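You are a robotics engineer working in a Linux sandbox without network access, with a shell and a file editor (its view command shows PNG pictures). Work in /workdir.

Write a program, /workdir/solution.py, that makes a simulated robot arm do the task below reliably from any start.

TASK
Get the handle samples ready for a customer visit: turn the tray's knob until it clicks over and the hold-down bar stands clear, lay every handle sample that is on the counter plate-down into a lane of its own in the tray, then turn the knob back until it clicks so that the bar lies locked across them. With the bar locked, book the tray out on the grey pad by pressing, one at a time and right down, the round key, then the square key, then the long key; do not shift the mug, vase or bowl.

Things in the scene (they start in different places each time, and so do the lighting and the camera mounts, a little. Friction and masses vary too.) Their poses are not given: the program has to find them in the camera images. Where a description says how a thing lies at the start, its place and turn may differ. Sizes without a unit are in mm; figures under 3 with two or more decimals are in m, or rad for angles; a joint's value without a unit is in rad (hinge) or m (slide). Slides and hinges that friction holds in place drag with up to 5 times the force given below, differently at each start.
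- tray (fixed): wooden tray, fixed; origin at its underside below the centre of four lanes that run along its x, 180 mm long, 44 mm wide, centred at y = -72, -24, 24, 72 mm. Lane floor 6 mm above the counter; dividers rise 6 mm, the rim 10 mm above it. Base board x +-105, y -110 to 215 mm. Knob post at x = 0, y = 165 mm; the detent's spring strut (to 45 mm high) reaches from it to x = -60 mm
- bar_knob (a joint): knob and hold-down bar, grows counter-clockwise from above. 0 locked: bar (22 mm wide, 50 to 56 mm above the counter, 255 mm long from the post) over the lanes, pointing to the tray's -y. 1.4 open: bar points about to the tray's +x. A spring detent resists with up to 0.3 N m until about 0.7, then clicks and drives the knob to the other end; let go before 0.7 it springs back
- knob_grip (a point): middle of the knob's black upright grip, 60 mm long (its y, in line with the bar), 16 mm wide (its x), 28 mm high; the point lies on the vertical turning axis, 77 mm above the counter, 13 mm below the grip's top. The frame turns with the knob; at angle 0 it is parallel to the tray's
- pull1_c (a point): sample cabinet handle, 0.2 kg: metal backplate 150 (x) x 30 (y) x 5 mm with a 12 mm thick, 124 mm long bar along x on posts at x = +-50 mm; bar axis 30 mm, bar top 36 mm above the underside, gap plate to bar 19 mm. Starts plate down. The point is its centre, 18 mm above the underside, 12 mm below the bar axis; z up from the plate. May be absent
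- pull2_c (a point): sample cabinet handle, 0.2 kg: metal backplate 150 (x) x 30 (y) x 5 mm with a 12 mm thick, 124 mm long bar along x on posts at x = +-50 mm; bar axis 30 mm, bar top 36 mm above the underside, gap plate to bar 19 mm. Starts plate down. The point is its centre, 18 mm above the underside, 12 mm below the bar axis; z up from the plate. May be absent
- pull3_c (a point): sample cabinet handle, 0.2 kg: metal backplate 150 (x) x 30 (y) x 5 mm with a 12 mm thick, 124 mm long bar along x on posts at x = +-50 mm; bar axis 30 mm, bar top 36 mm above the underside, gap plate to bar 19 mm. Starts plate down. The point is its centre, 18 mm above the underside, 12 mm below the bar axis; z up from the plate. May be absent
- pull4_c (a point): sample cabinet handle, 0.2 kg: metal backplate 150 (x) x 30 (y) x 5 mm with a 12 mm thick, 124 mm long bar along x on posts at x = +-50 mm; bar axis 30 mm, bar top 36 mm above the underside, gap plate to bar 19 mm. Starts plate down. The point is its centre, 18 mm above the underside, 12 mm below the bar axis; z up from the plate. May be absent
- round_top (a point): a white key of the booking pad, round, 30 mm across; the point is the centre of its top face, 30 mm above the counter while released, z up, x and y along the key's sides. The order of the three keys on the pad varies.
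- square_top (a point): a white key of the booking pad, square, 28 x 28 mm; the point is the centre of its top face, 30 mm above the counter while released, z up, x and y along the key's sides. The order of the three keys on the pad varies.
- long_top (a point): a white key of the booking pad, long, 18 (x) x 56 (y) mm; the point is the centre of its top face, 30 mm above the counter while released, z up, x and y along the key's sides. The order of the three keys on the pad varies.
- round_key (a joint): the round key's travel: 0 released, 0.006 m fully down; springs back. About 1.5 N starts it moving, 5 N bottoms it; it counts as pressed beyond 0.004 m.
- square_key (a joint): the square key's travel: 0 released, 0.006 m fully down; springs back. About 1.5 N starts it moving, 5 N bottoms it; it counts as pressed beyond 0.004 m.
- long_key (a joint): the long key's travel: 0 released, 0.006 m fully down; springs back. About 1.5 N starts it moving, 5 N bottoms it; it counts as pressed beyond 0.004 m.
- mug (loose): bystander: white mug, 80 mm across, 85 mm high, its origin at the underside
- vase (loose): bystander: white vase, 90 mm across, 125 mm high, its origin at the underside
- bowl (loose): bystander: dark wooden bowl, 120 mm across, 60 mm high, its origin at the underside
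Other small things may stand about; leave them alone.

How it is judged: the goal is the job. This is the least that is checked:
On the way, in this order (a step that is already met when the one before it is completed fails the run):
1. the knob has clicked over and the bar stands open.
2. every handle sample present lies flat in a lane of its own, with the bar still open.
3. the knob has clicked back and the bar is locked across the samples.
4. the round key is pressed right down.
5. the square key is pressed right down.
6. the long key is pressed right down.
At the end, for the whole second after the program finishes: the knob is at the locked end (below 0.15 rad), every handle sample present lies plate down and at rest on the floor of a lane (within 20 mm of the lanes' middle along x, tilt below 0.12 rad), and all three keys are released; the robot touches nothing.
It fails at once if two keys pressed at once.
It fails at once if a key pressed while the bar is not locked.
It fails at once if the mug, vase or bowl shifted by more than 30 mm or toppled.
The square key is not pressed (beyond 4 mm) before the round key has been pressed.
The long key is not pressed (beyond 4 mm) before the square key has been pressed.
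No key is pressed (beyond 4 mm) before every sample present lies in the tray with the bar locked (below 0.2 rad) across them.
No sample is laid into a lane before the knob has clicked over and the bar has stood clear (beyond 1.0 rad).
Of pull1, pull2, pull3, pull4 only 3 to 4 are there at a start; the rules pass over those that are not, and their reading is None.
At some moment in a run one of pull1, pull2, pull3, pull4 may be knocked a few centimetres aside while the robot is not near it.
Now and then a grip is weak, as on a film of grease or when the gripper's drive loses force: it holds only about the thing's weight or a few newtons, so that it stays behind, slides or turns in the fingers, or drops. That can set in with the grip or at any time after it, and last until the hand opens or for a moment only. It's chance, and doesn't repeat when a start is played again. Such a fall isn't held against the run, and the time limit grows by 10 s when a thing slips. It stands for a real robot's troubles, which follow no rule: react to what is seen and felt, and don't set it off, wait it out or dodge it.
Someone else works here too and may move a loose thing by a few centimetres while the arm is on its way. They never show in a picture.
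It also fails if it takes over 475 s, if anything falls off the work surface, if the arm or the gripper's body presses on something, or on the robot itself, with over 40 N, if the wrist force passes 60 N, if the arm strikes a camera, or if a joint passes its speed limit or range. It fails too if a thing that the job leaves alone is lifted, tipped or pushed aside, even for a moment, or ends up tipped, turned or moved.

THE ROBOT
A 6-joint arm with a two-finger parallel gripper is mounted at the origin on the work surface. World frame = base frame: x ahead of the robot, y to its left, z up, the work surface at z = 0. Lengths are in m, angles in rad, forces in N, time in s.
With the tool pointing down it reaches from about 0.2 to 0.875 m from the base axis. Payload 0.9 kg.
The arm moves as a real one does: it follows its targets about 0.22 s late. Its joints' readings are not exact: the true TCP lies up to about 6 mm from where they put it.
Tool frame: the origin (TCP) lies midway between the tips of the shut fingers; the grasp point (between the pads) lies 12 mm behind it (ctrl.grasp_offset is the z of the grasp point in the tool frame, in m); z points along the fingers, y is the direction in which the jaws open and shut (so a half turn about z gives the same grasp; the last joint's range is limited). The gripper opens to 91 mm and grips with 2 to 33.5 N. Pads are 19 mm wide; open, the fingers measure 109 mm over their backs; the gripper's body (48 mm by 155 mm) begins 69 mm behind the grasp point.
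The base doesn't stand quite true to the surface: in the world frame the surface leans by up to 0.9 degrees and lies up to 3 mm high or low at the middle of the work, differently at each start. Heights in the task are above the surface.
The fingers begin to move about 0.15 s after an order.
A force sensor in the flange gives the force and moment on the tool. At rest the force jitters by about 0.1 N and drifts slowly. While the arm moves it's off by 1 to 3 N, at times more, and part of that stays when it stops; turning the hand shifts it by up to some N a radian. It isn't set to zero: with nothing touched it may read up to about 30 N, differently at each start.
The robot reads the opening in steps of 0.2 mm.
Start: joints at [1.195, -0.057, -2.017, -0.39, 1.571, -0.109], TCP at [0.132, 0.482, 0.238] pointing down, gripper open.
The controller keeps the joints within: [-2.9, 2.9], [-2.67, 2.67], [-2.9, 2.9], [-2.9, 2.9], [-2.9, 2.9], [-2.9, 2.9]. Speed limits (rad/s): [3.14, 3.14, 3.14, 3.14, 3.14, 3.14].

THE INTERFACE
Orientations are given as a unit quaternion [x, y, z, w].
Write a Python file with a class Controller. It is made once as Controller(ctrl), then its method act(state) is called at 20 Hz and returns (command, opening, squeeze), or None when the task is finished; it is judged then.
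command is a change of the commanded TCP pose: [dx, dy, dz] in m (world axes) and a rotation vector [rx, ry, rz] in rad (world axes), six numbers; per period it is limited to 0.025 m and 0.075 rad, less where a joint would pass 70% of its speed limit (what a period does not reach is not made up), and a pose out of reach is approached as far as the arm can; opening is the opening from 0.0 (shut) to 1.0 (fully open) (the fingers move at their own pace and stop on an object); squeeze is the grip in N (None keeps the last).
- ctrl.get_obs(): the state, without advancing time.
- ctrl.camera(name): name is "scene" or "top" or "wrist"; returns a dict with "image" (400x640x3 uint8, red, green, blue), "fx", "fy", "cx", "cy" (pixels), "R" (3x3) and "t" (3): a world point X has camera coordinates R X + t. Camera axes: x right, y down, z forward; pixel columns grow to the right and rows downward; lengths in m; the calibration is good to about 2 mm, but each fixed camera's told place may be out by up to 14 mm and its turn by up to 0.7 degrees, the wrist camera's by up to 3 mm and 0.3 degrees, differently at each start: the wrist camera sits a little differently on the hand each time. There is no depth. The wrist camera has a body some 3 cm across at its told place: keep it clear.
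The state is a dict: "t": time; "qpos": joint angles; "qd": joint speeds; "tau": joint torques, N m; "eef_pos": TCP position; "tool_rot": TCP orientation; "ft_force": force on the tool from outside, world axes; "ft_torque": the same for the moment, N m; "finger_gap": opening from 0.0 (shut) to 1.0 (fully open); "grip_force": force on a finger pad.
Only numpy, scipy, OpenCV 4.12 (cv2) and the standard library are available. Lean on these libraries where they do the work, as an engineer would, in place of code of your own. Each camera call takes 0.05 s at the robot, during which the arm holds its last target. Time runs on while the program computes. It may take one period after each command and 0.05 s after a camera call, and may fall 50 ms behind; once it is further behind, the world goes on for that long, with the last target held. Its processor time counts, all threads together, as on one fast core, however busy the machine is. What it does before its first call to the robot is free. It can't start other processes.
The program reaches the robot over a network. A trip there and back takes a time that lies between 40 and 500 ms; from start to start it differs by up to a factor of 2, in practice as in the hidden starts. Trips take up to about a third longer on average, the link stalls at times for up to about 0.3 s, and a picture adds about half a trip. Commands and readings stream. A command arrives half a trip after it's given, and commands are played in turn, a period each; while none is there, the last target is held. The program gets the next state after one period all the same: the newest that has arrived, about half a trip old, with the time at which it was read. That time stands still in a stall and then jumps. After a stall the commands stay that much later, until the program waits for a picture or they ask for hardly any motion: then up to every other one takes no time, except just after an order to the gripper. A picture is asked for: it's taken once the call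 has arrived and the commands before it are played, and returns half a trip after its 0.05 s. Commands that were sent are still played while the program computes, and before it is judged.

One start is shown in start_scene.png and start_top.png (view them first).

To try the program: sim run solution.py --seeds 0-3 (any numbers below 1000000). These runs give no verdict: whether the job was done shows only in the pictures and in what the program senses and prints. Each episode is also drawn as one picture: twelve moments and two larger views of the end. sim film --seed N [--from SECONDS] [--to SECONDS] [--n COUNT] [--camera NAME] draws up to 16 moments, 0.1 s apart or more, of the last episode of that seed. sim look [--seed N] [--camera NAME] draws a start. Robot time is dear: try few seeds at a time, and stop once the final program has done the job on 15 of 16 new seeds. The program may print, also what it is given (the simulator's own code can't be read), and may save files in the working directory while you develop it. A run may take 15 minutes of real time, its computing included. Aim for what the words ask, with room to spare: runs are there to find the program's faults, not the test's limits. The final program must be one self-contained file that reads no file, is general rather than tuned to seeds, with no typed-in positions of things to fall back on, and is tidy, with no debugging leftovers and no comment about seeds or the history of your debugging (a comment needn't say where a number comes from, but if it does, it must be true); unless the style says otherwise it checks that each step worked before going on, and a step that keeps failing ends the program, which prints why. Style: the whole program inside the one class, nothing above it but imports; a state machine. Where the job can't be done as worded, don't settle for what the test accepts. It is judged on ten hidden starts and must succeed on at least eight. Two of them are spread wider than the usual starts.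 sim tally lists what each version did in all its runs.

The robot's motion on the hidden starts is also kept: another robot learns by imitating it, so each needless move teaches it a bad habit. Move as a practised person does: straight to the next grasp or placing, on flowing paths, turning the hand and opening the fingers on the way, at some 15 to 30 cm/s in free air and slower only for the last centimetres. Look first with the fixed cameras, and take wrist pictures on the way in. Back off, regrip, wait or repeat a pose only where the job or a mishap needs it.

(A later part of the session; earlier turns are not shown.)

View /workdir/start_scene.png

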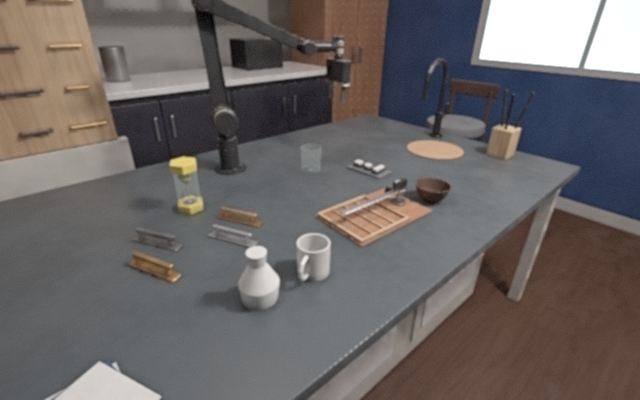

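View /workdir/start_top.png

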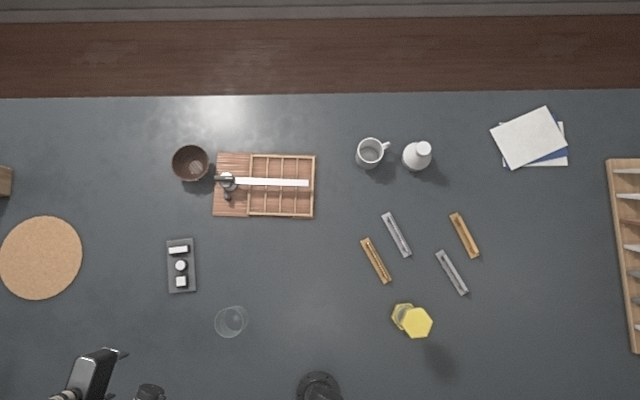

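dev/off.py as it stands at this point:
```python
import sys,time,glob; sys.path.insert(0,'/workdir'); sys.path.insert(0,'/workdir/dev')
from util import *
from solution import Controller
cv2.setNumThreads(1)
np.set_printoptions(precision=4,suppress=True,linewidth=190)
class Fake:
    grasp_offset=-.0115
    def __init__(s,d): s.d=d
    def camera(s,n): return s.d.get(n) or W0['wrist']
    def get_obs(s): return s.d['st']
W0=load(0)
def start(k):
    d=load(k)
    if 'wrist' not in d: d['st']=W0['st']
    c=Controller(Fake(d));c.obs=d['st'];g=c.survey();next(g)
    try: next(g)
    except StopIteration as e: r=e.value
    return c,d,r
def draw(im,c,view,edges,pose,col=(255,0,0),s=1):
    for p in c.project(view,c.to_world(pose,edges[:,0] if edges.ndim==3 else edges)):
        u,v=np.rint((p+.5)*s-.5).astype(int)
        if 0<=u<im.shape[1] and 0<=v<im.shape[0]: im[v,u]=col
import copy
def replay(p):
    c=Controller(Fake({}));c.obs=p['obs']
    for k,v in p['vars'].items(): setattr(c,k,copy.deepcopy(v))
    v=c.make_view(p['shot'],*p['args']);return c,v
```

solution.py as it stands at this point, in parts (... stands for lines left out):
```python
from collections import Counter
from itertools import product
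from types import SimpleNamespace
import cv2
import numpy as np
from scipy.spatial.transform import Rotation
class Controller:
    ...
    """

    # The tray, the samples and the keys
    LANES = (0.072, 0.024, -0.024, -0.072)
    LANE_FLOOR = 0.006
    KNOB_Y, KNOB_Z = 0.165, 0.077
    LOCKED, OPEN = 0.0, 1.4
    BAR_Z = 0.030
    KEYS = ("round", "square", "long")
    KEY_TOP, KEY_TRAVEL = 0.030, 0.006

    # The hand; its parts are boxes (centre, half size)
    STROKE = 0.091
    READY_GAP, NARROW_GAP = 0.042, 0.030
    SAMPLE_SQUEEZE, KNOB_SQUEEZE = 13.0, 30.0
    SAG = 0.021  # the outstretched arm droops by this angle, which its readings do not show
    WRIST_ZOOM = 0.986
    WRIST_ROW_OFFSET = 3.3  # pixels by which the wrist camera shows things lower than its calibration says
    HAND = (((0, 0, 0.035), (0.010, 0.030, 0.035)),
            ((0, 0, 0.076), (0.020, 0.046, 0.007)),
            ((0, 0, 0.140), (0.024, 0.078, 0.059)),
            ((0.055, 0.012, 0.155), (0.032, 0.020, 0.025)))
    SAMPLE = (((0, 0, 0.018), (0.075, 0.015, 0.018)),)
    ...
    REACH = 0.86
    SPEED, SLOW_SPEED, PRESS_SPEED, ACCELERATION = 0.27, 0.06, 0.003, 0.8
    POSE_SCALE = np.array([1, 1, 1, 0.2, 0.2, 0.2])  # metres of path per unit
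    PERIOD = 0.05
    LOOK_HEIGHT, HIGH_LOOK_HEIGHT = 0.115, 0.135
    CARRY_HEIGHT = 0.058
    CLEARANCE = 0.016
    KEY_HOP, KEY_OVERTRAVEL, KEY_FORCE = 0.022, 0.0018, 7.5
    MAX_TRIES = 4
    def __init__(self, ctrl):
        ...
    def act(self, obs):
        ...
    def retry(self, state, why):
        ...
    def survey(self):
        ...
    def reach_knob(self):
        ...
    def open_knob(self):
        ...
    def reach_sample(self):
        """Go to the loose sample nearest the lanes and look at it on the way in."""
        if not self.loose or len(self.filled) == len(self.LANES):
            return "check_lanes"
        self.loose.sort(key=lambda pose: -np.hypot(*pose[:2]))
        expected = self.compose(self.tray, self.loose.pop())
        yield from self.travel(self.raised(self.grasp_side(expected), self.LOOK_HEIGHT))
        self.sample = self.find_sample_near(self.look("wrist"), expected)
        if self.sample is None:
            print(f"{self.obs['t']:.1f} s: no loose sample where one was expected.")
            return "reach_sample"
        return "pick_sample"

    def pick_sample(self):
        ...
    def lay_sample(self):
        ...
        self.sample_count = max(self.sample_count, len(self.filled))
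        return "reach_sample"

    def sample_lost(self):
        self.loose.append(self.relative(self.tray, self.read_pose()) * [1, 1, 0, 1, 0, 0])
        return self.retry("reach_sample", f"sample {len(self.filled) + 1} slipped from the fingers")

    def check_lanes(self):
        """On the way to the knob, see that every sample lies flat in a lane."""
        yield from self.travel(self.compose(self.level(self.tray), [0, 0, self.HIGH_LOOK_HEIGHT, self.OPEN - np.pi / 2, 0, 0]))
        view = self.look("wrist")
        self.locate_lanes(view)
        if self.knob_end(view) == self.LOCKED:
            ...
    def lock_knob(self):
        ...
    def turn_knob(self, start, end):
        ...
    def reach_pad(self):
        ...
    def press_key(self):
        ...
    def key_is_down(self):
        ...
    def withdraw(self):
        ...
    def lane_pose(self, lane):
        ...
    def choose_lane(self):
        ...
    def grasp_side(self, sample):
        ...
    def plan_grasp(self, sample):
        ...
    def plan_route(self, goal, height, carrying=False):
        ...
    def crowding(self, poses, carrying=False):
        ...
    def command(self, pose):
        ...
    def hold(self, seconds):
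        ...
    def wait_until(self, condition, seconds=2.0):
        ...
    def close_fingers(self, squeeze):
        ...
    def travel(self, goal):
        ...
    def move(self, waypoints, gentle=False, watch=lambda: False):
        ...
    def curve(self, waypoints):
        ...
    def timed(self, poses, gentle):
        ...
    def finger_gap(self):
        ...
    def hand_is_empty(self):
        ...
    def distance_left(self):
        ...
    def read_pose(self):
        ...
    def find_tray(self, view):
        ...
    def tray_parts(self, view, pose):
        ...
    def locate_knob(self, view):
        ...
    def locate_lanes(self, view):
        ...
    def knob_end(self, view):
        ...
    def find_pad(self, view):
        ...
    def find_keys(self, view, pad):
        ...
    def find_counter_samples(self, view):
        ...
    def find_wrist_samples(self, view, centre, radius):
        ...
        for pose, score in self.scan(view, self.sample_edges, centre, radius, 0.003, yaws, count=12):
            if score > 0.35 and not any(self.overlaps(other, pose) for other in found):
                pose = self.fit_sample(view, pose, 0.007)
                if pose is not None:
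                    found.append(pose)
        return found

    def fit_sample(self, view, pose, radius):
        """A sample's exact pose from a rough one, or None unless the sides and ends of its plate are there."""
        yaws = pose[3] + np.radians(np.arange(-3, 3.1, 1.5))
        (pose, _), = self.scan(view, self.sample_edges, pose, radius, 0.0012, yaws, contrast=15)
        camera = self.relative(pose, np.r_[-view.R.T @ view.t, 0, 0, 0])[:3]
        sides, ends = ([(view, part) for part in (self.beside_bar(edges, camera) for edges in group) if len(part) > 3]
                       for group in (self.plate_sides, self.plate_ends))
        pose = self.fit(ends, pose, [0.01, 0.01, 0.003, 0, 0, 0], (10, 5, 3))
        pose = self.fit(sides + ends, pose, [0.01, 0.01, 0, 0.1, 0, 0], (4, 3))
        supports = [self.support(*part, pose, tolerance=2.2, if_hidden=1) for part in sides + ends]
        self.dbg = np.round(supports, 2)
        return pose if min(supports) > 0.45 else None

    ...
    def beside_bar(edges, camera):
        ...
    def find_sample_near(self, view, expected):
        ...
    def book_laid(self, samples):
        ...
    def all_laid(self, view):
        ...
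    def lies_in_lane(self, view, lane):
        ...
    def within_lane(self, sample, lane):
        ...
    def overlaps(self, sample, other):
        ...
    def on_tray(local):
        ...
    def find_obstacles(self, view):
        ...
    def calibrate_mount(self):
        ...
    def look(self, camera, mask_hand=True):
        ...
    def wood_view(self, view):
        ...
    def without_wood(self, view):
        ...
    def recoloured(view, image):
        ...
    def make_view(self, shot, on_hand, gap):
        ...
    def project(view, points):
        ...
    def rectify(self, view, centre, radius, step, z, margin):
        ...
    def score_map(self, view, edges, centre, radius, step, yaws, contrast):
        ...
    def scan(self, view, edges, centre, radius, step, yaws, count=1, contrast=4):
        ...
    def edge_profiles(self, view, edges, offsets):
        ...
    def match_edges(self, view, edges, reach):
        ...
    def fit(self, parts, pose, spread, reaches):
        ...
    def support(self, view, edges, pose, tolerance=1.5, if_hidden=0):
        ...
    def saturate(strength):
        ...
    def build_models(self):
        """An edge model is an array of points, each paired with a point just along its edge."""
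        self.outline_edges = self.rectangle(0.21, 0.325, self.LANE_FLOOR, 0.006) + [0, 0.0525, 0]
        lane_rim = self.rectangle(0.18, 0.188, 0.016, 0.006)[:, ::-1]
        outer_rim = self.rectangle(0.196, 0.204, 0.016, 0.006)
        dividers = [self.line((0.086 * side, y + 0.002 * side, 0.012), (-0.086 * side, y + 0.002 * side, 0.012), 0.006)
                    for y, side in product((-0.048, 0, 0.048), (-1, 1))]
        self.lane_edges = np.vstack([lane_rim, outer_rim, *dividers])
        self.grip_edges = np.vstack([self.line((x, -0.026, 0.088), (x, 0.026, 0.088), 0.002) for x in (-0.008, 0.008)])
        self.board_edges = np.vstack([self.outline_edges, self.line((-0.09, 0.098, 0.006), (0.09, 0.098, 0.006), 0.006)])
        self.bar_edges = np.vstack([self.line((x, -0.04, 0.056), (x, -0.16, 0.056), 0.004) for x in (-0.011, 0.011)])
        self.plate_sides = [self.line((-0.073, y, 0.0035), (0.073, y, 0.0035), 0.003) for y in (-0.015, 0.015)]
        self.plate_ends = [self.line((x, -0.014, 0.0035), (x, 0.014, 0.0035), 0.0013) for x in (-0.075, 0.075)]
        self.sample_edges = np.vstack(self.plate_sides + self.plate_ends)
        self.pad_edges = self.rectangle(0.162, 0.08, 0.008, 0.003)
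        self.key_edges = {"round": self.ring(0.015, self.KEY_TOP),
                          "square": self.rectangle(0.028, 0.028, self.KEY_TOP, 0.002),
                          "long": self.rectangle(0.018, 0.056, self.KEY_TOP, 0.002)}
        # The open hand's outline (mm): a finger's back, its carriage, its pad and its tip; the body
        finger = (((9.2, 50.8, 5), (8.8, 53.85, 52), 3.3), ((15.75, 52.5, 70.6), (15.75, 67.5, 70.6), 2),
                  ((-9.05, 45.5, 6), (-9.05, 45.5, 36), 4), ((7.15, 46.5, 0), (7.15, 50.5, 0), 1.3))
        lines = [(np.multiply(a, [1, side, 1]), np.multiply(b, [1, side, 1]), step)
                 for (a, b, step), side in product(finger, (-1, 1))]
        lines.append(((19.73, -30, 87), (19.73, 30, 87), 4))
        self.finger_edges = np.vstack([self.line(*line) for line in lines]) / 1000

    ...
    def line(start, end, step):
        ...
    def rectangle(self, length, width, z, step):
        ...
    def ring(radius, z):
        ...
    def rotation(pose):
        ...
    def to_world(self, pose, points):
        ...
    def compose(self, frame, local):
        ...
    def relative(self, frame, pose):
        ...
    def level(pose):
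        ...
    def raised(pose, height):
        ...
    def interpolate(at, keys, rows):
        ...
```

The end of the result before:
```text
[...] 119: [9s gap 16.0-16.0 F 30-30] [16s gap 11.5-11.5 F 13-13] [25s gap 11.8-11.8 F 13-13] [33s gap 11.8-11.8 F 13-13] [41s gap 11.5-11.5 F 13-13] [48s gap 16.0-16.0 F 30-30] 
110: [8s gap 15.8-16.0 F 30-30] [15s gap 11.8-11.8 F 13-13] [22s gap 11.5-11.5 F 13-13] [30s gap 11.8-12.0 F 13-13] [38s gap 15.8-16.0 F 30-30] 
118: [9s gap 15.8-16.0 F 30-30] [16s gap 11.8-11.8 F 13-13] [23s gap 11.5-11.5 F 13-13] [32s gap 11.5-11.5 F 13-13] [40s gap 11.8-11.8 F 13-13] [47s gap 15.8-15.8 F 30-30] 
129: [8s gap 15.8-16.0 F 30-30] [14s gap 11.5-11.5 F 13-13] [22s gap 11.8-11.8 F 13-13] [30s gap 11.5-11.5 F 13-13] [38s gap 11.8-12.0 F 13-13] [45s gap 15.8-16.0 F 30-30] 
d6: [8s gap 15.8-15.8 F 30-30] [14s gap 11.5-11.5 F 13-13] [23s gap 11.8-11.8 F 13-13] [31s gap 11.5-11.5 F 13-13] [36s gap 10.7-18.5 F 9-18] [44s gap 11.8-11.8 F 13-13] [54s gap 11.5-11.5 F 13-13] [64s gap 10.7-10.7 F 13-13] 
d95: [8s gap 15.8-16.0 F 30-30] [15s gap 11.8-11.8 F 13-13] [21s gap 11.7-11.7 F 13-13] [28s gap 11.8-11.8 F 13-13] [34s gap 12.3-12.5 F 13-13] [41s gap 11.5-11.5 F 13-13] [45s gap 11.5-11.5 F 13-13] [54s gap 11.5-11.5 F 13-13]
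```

```bash
cd /workdir && python3 - <<'P'
s=open('solution.py').read()
def rep(a,b):
    global s
    assert s.count(a)==1,(a,s.count(a))
    s=s.replace(a,b)
rep('''        self.pad_edges = self.rectangle(0.162''','''        # What shows of a sample on its side: its plate's upper edge, its bar and its posts
        self.upper_sides = np.vstack([self.line((-0.073, 0.015, z), (0.073, 0.015, z), 0.003) for z in (0, 0.005)])
        self.upper_ends = np.vstack([self.line((x, 0.015, 0), (x, 0.015, 0.005), 0.0005) for x in (-0.075, 0.075)])
        self.side_bar = np.vstack([self.line((-0.06, 0.002, z), (0.06, 0.002, z), 0.004) for z in (0.024, 0.036)])
        self.side_posts = np.vstack([self.line((x, 0.002, 0.012), (x, 0.002, 0.023), 0.001) for x in (-0.055, -0.045, 0.045, 0.055)])
        self.pad_edges = self.rectangle(0.162''')
rep('''    def fit_sample(self, view, pose, radius):''','''    def find_fallen_sample(self, view, centre, radius):
        """The pose of a sample that lies on its side, its +y edge up, or None."""
        model = self.to_world(self.FALLEN, np.vstack([self.side_bar, self.side_posts]))
        parts = [(view, edges) for edges in (self.upper_sides, self.upper_ends, self.side_bar, self.side_posts)]
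        matches = []
        for pose, _ in self.scan(view, model, centre, radius, 0.002, np.radians(np.arange(-180, 180, 4)), count=6, contrast=10):
            for flip, lift in product((0, 1), (0, 0.01)):
                start = self.compose(pose, [0, 0, lift, 0, 0, 0])
                if flip:
                    start = self.compose(start, [0, -0.04, 0, np.pi, 0, 0])
                fitted = self.fit(parts, self.compose(start, self.FALLEN), [0.01, 0.01, 0.005, 0.05, 0.02, 0.2], (6, 4, 2))
                matches.append(([self.support(*part, fitted, tolerance=2) for part in parts], fitted))
        self.dbg = sorted(matches, key=lambda match: -np.prod(match[0]))
        return self.dbg[0][1]

    def fit_sample(self, view, pose, radius):''')
rep('''    BAR_Z = 0.030
''','''    BAR_Z = 0.030
    FALLEN = np.array([0, 0, 0.016, 0, 0, 1.87])  # a sample resting on its bar and one edge of its plate
''')
open('solution.py','w').write(s)
P
cat > dev/t_f.py <<'P'
from off import *
np.set_printoptions(precision=2)
out=[]
for k,I in (('d6',(4,9,10,12,13,14,16,18,19,22,7,5)),('d95',(11,12,13,14,15,16,19,9,6,4,5))):
    L,P=readlog(k)
    for i in I:
        c,v=replay(P[i]);e=c.pose.copy();e[2]=c.tray[2];w=c.without_wood(v);t=time.process_time()
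        h=c.find_fallen_sample(w,e,.13 if P[i]['state']=='check_lanes' else .09);t=time.process_time()-t
        print(k,i,f'{t:.2f}',np.array(c.dbg[0][0]),c.relative(c.tray,c.dbg[0][1])*[1e3,1e3,1e3,1,1,1],None if h is None else 'OK')
        im=cv2.resize(w.image[:360,130:560],None,fx=1.1,fy=1.1);im=w.image.copy()
        draw(im,c,v,np.vstack([c.upper_sides,c.upper_ends,c.side_bar,c.side_posts]),c.dbg[0][1],(255,0,0) if h is not None else (0,0,255))
        im=im[20:340,160:560].copy();cv2.putText(im,f'{k} {i}',(5,18),0,.55,(0,255,255),2);out.append(im)
save('../m1.png',grid(out,5))
P
cd dev; python3 t_f.py
```

View /workdir/m1.png

```text
d6 4 0.29 [0.6  0.93 0.51 0.99] [ -7.48 -36.27  28.16   3.06  -0.     1.96] OK
d6 9 0.27 [0.93 0.99 0.87 0.45] [  8.25 -41.11  14.69   0.01  -0.01   1.9 ] OK
d6 10 0.35 [0.59 0.98 0.86 0.47] [  8.41 -43.74  10.84   0.02  -0.01   1.9 ] OK
d6 12 0.27 [0.83 0.99 0.88 0.36] [  7.43 -39.62  16.62   0.02  -0.01   1.88] OK
d6 13 0.29 [0.96 0.49 0.87 0.7 ] [  7.92 -38.27  12.87   0.01  -0.01   1.88] OK
d6 14 0.36 [0.95 0.98 0.86 0.44] [  7.55 -42.25  10.94   0.02  -0.02   1.9 ] OK
d6 16 0.27 [0.52 0.46 0.33 0.26] [-48.17  71.36  16.37   0.05  -0.01   2.01] OK
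d6 18 0.27 [0.83 0.62 0.96 0.7 ] [ -26.31 -140.03   15.1    -0.06    0.      1.82] OK
d6 19 0.38 [0.95 0.88 0.86 0.47] [  7.4  -42.14  11.25   0.02  -0.02   1.9 ] OK
d6 22 0.29 [0.85 0.74 0.96 0.53] [ -26.35 -139.99   14.86   -0.06    0.      1.82] OK
d6 7 0.28 [0.39 0.55 0.69 0.26] [30.39 44.62  2.52 -0.   -0.01  1.8 ] OK
d6 5 0.28 [0.86 0.29 0.98 0.29] [-231.23 -328.92   10.18   -3.05   -0.      2.03] OK
d95 11 0.29 [0.63 0.68 0.89 0.94] [  1.24 -10.63  15.93   3.12   0.01   1.76] OK
d95 12 0.37 [0.91 0.5  0.82 0.67] [  0.8  -11.56  15.54  -3.14  -0.     1.71] OK
d95 13 0.28 [0.99 0.99 0.79 0.88] [  0.61 -10.58  18.43  -3.14   0.     1.72] OK
d95 14 0.35 [0.89 0.5  0.81 0.63] [ -0.09 -11.12  20.82  -3.14   0.     1.73] OK
d95 15 0.28 [0.99 0.99 0.8  0.81] [  0.38 -10.56  17.45  -3.14   0.01   1.72] OK
d95 16 0.35 [0.93 0.5  0.79 0.65] [  0.19 -10.78  16.05  -3.14   0.     1.71] OK
d95 19 0.35 [0.89 0.5  0.85 0.79] [ -0.33 -10.93  17.93  -3.14  -0.     1.72] OK
d95 9 0.28 [0.66 0.2  0.77 0.62] [ 15.11 -48.66  26.42   0.     0.01   1.83] OK
d95 6 0.28 [0.47 0.62 0.46 0.29] [30.29 47.05 19.87 -3.14  0.01  1.84] OK
d95 4 0.28 [0.43 0.02 0.41 0.24] [ 47.71 -81.21  26.93   0.04  -0.     2.26] OK
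d95 5 0.28 [0.67 0.42 0.68 0.27] [  79.99 -323.18   23.13   -0.67    0.02    1.93] OK
```

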